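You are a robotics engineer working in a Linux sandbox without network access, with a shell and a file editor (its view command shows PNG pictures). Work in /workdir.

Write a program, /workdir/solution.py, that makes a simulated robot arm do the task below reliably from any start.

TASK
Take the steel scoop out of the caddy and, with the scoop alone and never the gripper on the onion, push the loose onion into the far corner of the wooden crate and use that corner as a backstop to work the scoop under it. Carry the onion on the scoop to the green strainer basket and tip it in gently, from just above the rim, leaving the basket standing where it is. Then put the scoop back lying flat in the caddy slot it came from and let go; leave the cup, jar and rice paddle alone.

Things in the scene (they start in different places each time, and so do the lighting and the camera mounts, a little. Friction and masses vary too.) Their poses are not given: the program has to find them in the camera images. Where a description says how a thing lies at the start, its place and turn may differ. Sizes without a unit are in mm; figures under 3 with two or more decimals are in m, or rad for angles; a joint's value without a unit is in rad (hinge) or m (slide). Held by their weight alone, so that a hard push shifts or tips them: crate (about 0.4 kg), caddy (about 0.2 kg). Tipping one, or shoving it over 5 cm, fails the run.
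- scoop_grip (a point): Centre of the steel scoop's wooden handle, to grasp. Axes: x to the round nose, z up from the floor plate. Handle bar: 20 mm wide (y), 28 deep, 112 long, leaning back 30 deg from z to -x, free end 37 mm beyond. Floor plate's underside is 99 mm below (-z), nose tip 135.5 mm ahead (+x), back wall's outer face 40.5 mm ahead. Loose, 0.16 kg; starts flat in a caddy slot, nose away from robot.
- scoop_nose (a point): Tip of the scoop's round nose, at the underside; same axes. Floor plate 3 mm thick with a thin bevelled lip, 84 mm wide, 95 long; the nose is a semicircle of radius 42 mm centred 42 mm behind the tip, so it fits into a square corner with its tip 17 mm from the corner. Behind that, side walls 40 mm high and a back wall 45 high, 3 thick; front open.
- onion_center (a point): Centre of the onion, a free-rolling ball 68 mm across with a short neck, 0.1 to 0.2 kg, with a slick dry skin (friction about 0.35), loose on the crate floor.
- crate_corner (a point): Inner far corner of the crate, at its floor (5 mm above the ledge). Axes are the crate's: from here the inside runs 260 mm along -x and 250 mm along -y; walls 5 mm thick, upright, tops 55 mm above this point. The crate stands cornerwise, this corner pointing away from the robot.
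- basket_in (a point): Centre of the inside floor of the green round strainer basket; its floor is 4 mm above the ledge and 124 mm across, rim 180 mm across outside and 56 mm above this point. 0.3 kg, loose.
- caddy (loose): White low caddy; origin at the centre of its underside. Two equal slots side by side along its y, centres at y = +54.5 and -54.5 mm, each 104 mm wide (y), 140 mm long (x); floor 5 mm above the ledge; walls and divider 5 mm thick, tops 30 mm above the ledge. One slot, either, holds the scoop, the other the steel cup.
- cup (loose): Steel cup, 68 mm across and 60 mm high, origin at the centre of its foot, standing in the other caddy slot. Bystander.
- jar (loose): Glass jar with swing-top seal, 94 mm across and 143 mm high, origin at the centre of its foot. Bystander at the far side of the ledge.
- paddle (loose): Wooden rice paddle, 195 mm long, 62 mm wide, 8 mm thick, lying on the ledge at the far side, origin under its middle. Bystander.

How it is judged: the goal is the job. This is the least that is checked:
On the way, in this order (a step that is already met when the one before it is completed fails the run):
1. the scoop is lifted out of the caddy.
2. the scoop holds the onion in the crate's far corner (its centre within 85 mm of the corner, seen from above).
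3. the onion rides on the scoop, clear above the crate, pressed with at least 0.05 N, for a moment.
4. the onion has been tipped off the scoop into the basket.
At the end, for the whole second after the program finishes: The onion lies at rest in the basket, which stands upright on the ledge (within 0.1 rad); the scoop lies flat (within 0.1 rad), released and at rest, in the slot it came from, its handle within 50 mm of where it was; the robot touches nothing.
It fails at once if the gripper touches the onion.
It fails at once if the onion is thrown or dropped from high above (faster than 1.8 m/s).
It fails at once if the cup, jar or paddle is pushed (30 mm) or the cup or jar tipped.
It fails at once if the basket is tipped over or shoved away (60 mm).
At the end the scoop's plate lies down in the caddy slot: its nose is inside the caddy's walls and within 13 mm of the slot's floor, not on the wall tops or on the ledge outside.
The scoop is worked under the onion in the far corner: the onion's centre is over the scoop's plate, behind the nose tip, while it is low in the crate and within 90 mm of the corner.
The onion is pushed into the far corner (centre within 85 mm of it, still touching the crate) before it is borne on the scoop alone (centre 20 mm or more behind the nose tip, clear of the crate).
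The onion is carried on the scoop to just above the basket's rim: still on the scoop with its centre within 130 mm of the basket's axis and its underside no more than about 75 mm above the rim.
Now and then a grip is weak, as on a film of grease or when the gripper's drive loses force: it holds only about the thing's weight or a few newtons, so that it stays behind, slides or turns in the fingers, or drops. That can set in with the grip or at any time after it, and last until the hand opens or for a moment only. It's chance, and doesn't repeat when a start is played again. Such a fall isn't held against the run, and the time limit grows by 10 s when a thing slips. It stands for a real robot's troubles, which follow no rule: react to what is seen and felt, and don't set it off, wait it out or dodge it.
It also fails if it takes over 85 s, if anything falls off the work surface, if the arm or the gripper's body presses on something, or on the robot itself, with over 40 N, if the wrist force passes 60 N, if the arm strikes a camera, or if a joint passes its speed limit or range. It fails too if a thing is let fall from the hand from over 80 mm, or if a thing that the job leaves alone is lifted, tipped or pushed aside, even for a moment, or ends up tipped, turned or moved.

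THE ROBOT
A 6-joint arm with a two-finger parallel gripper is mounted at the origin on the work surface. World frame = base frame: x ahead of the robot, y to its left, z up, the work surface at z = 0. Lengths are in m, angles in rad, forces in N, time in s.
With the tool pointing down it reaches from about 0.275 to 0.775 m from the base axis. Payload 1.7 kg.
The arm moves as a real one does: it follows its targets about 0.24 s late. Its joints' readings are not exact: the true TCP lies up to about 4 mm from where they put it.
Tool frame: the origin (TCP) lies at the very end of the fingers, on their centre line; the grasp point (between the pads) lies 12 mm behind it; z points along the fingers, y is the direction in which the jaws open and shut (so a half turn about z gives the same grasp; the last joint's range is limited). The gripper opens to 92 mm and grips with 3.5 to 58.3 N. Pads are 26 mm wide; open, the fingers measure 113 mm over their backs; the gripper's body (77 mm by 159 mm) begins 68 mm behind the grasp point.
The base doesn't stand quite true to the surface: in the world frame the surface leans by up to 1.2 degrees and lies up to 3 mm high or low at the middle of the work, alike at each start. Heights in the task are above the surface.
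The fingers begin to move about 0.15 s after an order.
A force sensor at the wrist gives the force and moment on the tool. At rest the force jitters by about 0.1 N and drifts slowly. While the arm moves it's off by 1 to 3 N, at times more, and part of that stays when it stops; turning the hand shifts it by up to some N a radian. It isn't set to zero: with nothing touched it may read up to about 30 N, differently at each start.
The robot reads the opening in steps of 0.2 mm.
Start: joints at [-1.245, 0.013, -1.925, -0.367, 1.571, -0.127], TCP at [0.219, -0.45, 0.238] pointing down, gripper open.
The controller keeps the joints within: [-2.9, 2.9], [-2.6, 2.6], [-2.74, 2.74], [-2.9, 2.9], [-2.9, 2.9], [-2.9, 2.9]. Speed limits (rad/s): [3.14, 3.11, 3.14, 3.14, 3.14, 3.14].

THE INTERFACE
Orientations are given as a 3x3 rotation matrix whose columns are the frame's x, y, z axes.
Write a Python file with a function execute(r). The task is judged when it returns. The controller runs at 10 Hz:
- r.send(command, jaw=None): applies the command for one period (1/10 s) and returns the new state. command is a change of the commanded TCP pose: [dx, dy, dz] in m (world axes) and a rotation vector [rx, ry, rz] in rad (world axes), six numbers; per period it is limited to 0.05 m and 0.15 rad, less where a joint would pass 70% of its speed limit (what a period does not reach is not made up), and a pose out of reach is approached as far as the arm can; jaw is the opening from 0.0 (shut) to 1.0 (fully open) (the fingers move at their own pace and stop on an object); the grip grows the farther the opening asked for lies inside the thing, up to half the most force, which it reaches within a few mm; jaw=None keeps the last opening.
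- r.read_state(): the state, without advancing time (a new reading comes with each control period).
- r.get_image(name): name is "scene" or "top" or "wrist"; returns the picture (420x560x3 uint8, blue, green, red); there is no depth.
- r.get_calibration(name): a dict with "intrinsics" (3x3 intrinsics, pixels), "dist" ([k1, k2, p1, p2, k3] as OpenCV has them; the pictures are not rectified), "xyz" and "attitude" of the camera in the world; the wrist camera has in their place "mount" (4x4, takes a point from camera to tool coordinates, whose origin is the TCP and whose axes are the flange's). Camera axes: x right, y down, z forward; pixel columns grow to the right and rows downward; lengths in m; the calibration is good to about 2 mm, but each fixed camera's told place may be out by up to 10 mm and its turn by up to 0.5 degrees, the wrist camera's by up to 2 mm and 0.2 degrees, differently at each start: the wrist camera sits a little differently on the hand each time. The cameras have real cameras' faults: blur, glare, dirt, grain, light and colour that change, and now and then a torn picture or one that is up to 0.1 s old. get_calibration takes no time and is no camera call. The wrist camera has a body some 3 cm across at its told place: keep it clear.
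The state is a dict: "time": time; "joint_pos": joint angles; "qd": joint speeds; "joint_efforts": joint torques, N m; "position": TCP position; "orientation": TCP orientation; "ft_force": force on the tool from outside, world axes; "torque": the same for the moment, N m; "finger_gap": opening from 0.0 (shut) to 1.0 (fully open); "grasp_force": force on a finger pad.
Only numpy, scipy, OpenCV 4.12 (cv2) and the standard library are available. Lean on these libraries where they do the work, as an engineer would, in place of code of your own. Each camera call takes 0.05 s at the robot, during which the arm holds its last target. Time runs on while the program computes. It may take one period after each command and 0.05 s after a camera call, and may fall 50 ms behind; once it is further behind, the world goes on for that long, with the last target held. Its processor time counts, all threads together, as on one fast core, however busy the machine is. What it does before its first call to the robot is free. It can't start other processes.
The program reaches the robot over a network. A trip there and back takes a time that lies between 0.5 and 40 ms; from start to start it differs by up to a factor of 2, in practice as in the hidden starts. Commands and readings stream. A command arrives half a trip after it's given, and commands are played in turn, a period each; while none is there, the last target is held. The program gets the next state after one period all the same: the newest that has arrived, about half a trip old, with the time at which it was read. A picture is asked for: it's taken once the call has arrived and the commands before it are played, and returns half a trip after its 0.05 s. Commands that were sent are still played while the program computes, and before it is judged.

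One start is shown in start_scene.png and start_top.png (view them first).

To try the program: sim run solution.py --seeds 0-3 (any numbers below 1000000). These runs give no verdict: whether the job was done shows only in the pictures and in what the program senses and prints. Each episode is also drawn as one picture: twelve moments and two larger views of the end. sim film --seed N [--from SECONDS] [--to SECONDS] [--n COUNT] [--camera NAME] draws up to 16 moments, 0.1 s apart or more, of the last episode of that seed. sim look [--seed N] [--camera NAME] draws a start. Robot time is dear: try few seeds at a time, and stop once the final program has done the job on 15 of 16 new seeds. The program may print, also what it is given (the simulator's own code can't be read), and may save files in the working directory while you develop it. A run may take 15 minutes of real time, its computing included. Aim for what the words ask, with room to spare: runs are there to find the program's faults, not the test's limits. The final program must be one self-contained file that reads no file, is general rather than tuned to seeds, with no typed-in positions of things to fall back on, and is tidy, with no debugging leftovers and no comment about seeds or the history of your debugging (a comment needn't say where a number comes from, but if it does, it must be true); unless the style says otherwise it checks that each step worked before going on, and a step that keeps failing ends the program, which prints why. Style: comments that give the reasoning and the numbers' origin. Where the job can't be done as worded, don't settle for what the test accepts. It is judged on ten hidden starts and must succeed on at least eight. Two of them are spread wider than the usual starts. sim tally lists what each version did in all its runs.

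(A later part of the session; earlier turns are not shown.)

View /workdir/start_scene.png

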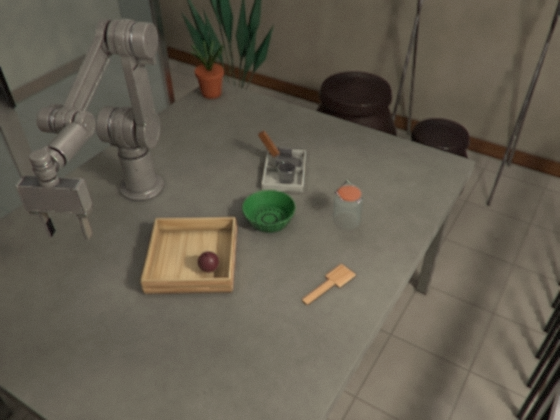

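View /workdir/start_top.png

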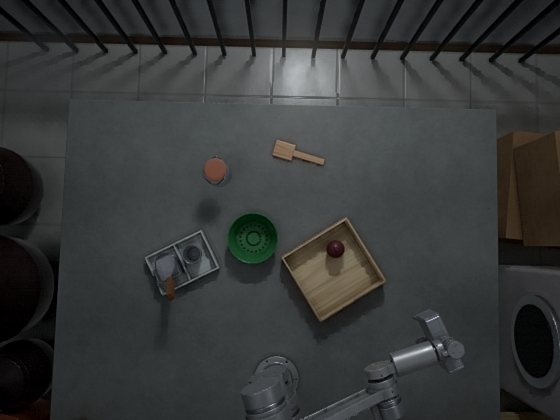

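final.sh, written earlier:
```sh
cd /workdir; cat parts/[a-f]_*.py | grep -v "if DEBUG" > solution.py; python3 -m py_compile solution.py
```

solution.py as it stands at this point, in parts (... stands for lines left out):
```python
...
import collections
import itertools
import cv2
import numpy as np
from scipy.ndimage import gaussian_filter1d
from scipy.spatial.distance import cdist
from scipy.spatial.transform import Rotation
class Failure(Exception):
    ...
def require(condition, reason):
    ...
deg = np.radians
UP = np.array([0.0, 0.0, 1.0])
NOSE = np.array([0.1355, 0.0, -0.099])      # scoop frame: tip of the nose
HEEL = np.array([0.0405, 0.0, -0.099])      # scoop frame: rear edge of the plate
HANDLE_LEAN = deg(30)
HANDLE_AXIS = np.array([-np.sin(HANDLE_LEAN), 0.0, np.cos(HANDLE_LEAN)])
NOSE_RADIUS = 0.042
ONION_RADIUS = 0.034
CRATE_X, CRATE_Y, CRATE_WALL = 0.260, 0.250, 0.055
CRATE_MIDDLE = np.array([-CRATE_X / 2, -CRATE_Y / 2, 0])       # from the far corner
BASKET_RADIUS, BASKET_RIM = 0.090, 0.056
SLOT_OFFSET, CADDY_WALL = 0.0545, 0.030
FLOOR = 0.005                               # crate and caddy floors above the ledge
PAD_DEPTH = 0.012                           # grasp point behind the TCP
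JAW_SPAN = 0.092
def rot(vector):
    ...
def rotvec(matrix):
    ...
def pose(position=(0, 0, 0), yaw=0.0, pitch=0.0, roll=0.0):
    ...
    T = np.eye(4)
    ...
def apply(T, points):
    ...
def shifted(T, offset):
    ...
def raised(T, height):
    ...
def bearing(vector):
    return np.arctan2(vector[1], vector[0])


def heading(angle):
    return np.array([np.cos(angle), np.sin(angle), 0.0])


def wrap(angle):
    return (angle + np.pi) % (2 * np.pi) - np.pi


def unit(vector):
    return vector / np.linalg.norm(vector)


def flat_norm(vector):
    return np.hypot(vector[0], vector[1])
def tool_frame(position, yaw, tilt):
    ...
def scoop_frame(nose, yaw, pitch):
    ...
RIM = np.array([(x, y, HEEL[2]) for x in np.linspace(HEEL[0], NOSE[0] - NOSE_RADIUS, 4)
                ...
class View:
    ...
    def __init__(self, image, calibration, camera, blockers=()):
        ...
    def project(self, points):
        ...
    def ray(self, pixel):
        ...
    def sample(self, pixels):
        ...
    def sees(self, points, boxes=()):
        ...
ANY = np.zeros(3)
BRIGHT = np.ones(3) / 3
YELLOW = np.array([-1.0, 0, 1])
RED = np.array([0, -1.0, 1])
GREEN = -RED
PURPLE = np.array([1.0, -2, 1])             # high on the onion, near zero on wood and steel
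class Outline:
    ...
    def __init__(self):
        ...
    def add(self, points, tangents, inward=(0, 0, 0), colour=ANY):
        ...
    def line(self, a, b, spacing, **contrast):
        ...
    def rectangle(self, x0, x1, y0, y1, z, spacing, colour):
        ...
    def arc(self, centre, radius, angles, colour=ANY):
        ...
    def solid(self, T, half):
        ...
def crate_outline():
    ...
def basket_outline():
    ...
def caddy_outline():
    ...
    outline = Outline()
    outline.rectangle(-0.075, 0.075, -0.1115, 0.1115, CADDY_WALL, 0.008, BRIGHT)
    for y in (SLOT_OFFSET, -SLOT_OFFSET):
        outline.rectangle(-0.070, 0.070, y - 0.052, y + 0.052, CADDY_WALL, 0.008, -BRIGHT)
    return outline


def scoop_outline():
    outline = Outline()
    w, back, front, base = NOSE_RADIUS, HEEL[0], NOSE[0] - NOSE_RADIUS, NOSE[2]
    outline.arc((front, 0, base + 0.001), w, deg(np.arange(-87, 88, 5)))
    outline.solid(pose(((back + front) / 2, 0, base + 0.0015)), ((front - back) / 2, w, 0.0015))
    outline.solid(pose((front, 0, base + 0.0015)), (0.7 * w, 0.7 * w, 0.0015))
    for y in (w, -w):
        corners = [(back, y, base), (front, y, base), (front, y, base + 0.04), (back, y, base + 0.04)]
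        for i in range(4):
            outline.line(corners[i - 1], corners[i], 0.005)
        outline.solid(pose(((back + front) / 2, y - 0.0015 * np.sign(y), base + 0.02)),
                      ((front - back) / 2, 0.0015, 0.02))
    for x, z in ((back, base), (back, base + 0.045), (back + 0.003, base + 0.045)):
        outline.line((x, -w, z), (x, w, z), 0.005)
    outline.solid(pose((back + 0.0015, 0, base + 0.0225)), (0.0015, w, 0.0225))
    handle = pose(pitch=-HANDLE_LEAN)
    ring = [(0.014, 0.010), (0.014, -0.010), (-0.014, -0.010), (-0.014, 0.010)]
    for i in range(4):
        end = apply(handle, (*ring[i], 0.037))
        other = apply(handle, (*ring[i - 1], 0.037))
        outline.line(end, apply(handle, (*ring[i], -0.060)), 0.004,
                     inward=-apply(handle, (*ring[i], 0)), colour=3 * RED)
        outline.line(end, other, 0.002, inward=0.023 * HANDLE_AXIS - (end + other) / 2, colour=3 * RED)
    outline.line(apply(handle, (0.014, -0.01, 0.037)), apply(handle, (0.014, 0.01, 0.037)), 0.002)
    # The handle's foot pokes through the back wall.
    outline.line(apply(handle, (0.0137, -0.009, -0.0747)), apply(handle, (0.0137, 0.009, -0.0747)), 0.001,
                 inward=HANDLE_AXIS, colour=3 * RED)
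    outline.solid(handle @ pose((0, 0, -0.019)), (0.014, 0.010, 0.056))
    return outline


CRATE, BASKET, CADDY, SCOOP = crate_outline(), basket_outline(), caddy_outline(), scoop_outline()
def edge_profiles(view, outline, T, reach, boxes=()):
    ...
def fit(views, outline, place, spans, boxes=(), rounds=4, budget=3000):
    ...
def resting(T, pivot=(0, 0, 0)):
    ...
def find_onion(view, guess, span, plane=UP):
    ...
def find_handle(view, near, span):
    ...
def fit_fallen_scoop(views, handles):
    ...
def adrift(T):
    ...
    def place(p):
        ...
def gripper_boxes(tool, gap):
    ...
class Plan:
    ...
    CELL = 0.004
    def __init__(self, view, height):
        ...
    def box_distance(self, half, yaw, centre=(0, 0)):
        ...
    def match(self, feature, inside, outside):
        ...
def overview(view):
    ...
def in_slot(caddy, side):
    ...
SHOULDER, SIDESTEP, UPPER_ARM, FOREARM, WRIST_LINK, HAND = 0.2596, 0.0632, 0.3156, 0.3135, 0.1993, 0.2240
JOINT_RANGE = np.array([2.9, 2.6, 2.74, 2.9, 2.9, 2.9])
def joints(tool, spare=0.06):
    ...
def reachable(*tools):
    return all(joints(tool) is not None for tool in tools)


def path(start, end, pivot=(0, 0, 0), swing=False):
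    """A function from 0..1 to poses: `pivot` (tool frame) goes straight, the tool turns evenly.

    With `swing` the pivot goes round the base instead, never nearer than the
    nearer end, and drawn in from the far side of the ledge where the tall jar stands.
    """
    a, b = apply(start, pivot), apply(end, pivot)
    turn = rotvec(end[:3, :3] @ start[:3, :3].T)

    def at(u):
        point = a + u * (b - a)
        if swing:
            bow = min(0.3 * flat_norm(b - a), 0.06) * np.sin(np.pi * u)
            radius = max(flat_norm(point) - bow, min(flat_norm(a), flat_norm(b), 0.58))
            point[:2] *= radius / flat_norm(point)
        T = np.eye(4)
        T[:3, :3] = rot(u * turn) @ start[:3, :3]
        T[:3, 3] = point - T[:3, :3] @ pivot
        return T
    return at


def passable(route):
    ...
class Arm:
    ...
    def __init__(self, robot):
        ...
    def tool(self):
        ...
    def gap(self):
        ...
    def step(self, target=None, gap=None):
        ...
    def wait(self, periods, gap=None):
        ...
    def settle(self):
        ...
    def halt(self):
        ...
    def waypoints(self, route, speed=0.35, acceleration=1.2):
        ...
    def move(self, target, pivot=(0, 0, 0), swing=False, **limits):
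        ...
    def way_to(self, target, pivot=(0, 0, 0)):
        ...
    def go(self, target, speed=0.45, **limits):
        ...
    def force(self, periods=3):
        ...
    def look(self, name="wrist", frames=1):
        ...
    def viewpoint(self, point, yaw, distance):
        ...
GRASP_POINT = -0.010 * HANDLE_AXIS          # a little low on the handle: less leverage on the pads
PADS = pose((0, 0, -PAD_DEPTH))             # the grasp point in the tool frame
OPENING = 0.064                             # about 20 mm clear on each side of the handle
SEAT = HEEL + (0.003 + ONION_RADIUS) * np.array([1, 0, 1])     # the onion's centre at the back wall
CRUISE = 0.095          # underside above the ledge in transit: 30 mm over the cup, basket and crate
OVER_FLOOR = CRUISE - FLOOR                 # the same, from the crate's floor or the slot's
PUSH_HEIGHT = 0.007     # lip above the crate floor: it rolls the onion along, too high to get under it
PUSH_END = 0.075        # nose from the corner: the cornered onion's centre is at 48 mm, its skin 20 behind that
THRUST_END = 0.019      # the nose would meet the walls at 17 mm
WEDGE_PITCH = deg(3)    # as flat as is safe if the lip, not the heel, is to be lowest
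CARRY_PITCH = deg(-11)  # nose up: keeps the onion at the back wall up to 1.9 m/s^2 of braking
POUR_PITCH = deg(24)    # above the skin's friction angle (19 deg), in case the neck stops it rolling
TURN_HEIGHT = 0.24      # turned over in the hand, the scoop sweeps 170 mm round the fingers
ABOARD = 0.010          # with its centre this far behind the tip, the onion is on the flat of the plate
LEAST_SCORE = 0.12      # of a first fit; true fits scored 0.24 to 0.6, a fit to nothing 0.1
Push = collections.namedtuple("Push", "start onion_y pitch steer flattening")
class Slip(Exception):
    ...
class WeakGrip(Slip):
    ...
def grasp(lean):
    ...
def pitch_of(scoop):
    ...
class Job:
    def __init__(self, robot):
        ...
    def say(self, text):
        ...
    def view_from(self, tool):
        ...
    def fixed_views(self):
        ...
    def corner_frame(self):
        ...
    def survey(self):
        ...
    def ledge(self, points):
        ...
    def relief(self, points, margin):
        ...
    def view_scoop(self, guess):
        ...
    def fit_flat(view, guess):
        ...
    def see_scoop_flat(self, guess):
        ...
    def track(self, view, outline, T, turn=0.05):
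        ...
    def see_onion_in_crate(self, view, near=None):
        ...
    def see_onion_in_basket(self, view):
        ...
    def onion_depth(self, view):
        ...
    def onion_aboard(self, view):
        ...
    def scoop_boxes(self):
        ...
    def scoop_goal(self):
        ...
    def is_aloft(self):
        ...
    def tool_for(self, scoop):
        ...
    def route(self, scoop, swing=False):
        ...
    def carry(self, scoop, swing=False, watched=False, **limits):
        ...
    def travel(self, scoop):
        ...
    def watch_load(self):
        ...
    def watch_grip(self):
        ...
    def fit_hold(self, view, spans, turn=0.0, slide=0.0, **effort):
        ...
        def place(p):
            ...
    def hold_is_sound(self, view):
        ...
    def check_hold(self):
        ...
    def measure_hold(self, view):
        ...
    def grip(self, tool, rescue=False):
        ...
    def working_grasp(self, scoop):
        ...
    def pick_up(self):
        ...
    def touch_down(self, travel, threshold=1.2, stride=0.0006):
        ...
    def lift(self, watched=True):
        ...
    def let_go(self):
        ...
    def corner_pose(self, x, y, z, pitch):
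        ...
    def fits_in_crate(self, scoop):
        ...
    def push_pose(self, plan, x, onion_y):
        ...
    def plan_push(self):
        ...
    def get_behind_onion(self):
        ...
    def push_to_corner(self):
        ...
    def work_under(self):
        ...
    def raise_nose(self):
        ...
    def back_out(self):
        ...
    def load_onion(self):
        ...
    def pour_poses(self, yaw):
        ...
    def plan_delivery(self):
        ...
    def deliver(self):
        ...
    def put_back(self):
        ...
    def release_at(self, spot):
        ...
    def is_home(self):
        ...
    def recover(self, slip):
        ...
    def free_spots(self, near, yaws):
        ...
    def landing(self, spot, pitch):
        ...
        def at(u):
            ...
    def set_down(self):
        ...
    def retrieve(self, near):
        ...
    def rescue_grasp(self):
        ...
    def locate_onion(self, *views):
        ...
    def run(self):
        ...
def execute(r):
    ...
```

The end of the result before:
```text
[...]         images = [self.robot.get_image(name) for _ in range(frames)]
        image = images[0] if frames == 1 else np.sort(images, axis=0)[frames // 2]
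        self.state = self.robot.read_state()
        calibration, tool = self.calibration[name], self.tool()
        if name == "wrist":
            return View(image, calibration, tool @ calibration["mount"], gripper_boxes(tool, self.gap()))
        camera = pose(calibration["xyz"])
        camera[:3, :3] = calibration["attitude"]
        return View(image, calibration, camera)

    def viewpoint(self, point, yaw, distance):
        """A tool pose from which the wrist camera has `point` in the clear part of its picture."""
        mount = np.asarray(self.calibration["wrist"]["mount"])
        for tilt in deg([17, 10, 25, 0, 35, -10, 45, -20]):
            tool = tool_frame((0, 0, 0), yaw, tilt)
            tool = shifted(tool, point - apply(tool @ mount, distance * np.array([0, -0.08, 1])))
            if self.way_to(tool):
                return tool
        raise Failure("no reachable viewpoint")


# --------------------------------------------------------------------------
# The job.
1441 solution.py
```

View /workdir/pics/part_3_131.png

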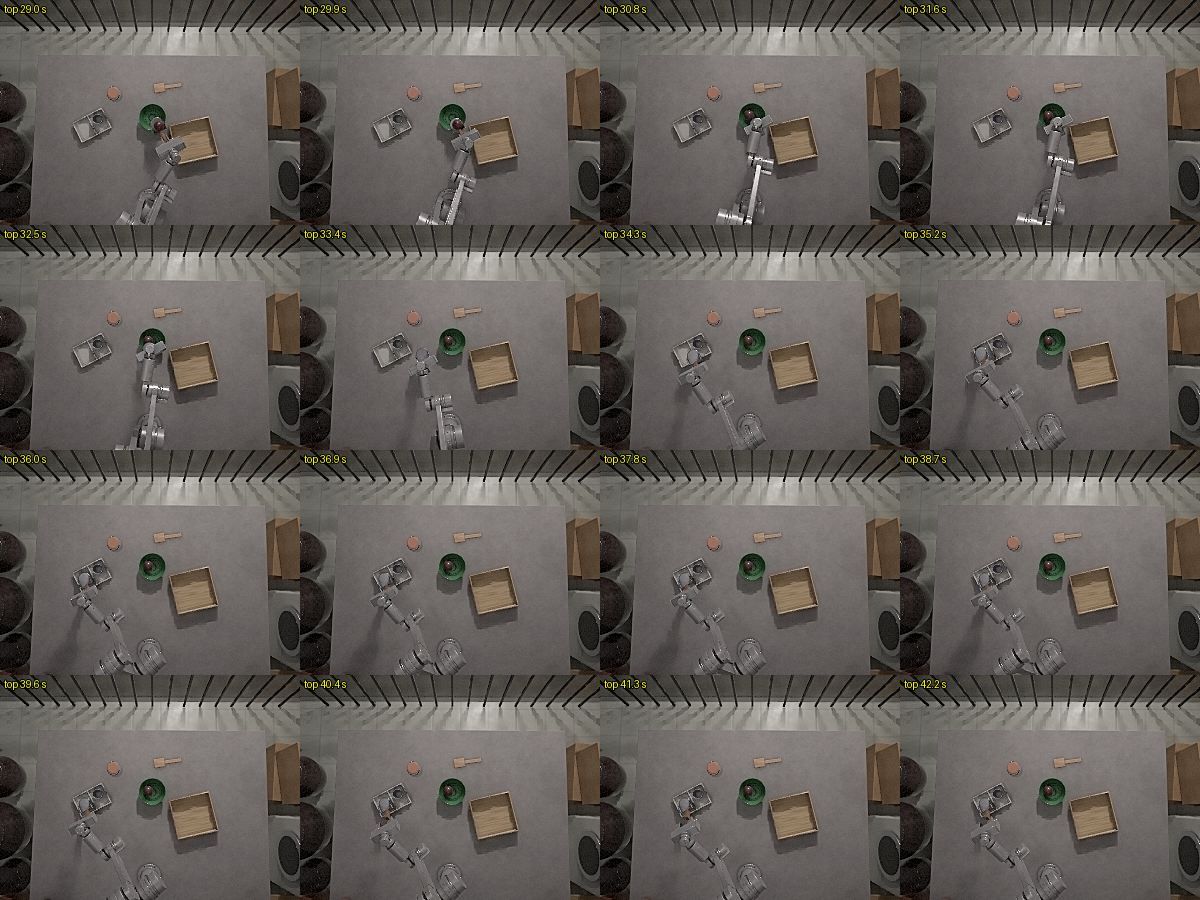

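```bash
cd /workdir; python3 - <<'E'
def rep(a,b):
    global s
    assert a in s,a
    s=s.replace(a,b)
p='parts/b_geometry.py'; s=open(p).read()
rep('''def wrap(angle):
    return (angle + np.pi) % (2 * np.pi) - np.pi


''','')
open(p,'w').write(s)
p='parts/e_arm.py'; s=open(p).read()
rep('''    With `swing` the pivot goes round the base instead, never nearer than the
    nearer end, and drawn in from the far side of the ledge where the tall jar stands.''','''    With `swing` the pivot does not cut close by the base, and beyond 0.58 m it
    bows in towards the robot, away from the far side where the tall jar stands.''')
open(p,'w').write(s)
p='parts/c_vision.py'; s=open(p).read()
rep("def scoop_outline():\n",'def scoop_outline():\n    """The steel parts may be lighter or darker than what is behind them; the handle is always redder."""\n')
rep("    # The handle's foot pokes through the back wall.","    # The handle's foot pokes through the back wall.  It is drawn densely, being the\n    # one edge whose contrast does not depend on the background.")
open(p,'w').write(s)
E
sh dev/final.sh; grep -o "def [a-z_]*" solution.py | sort | uniq -d; for n in $(grep -oP "def \K[a-z_]+" solution.py | sort -u); do [ $(grep -cw $n solution.py) -lt 2 ] && echo unused $n; done; grep -c DEBUG solution.py; OMP_NUM_THREADS=1 python3 dev/fake.py nom 30; sim run solution.py --seeds 5000-5007
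```

```text
def __init__
def at
def place
unused execute
0
30 [24.5  27.85 33.3 ] Counter({15: 28, 10: 1, 0: 1})
seed 5000: ran (41.33 s, 1.18 s of it while the program computed)
  peaks (forces smoothed over 0.04 s; joint_speed as a share of its limit): {'wrist_N': 5.9, 'joint_speed': 0.4}
  printed:
      7.7 s  found the crate, onion, basket and scoop
     11.4 s  holding the scoop
     25.4 s  the onion is on the scoop
     31.5 s  the onion is in the basket
     40.0 s  the scoop is back in its slot
seed 5001: ran (45.02 s, 2.48 s of it while the program computed)
  peaks (forces smoothed over 0.04 s; joint_speed as a share of its limit): {'wrist_N': 13.64, 'joint_speed': 0.39}
  printed:
      7.9 s  found the crate, onion, basket and scoop
     11.8 s  holding the scoop
     26.6 s  the onion is on the scoop
     31.8 s  the onion is in the basket
     36.1 s  the scoop has moved in the fingers
     43.6 s  the scoop is back in its slot
seed 5002: ran (40.1 s, 1.14 s of it while the program computed)
  peaks (forces smoothed over 0.04 s; joint_speed as a share of its limit): {'wrist_N': 3.54, 'joint_speed': 0.42}
  printed:
      7.4 s  found the crate, onion, basket and scoop
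     11.1 s  holding the scoop
     25.2 s  the onion is on the scoop
     30.0 s  the onion is in the basket
     38.7 s  the scoop is back in its slot
seed 5003: ran (42.08 s, 1.32 s of it while the program computed)
  peaks (forces smoothed over 0.04 s; joint_speed as a share of its limit): {'wrist_N': 7.13, 'joint_speed': 0.39}
  printed:
      7.7 s  found the crate, onion, basket and scoop
     11.6 s  holding the scoop
     25.7 s  the onion is on the scoop
     31.4 s  the onion is in the basket
     40.7 s  the scoop is back in its slot
seed 5004: ran (40.38 s, 1.12 s of it while the program computed)
  peaks (forces smoothed over 0.04 s; joint_speed as a share of its limit): {'wrist_N': 4.97, 'joint_speed': 0.35}
  printed:
      7.5 s  found the crate, onion, basket and scoop
     11.3 s  holding the scoop
     24.8 s  the onion is on the scoop
     30.2 s  the onion is in the basket
     39.1 s  the scoop is back in its slot
seed 5005: ran (42.06 s, 1.28 s of it while the program computed)
  peaks (forces smoothed over 0.04 s; joint_speed as a share of its limit): {'wrist_N': 3.33, 'joint_speed': 0.41}
  printed:
      8.5 s  found the crate, onion, basket and scoop
     12.4 s  holding the scoop
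     25.8 s  the onion is on the scoop
     31.0 s  the onion is in the basket
     40.7 s  the scoop is back in its slot
seed 5006: ran (43.66 s, 1.12 s of it while the program computed)
  peaks (forces smoothed over 0.04 s; joint_speed as a share of its limit): {'wrist_N': 6.45, 'joint_speed': 0.38}
  printed:
      7.7 s  found the crate, onion, basket and scoop
     11.5 s  holding the scoop
     26.4 s  the onion is on the scoop
     32.6 s  the onion is in the basket
     42.4 s  the scoop is back in its slot
seed 5007: ran (42.05 s, 1.26 s of it while the program computed)
  peaks (forces smoothed over 0.04 s; joint_speed as a share of its limit): {'wrist_N': 4.29, 'joint_speed': 0.38}
  printed:
      7.4 s  found the crate, onion, basket and scoop
     11.3 s  holding the scoop
     26.0 s  the onion is on the scoop
     31.5 s  the onion is in the basket
     40.7 s  the scoop is back in its slot
seed 5000 drawn, picture: /workdir/pics/film_38_5000.png
seed 5001 drawn, picture: /workdir/pics/film_38_5001.png
seed 5002 drawn, picture: /workdir/pics/film_38_5002.png
seed 5003 drawn, picture: /workdir/pics/film_38_5003.png
seed 5004 drawn, picture: /workdir/pics/film_38_5004.png
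seed 5005 drawn, picture: /workdir/pics/film_38_5005.png
seed 5006 drawn, picture: /workdir/pics/film_38_5006.png
seed 5007 drawn, picture: /workdir/pics/film_38_5007.png
8 run
```

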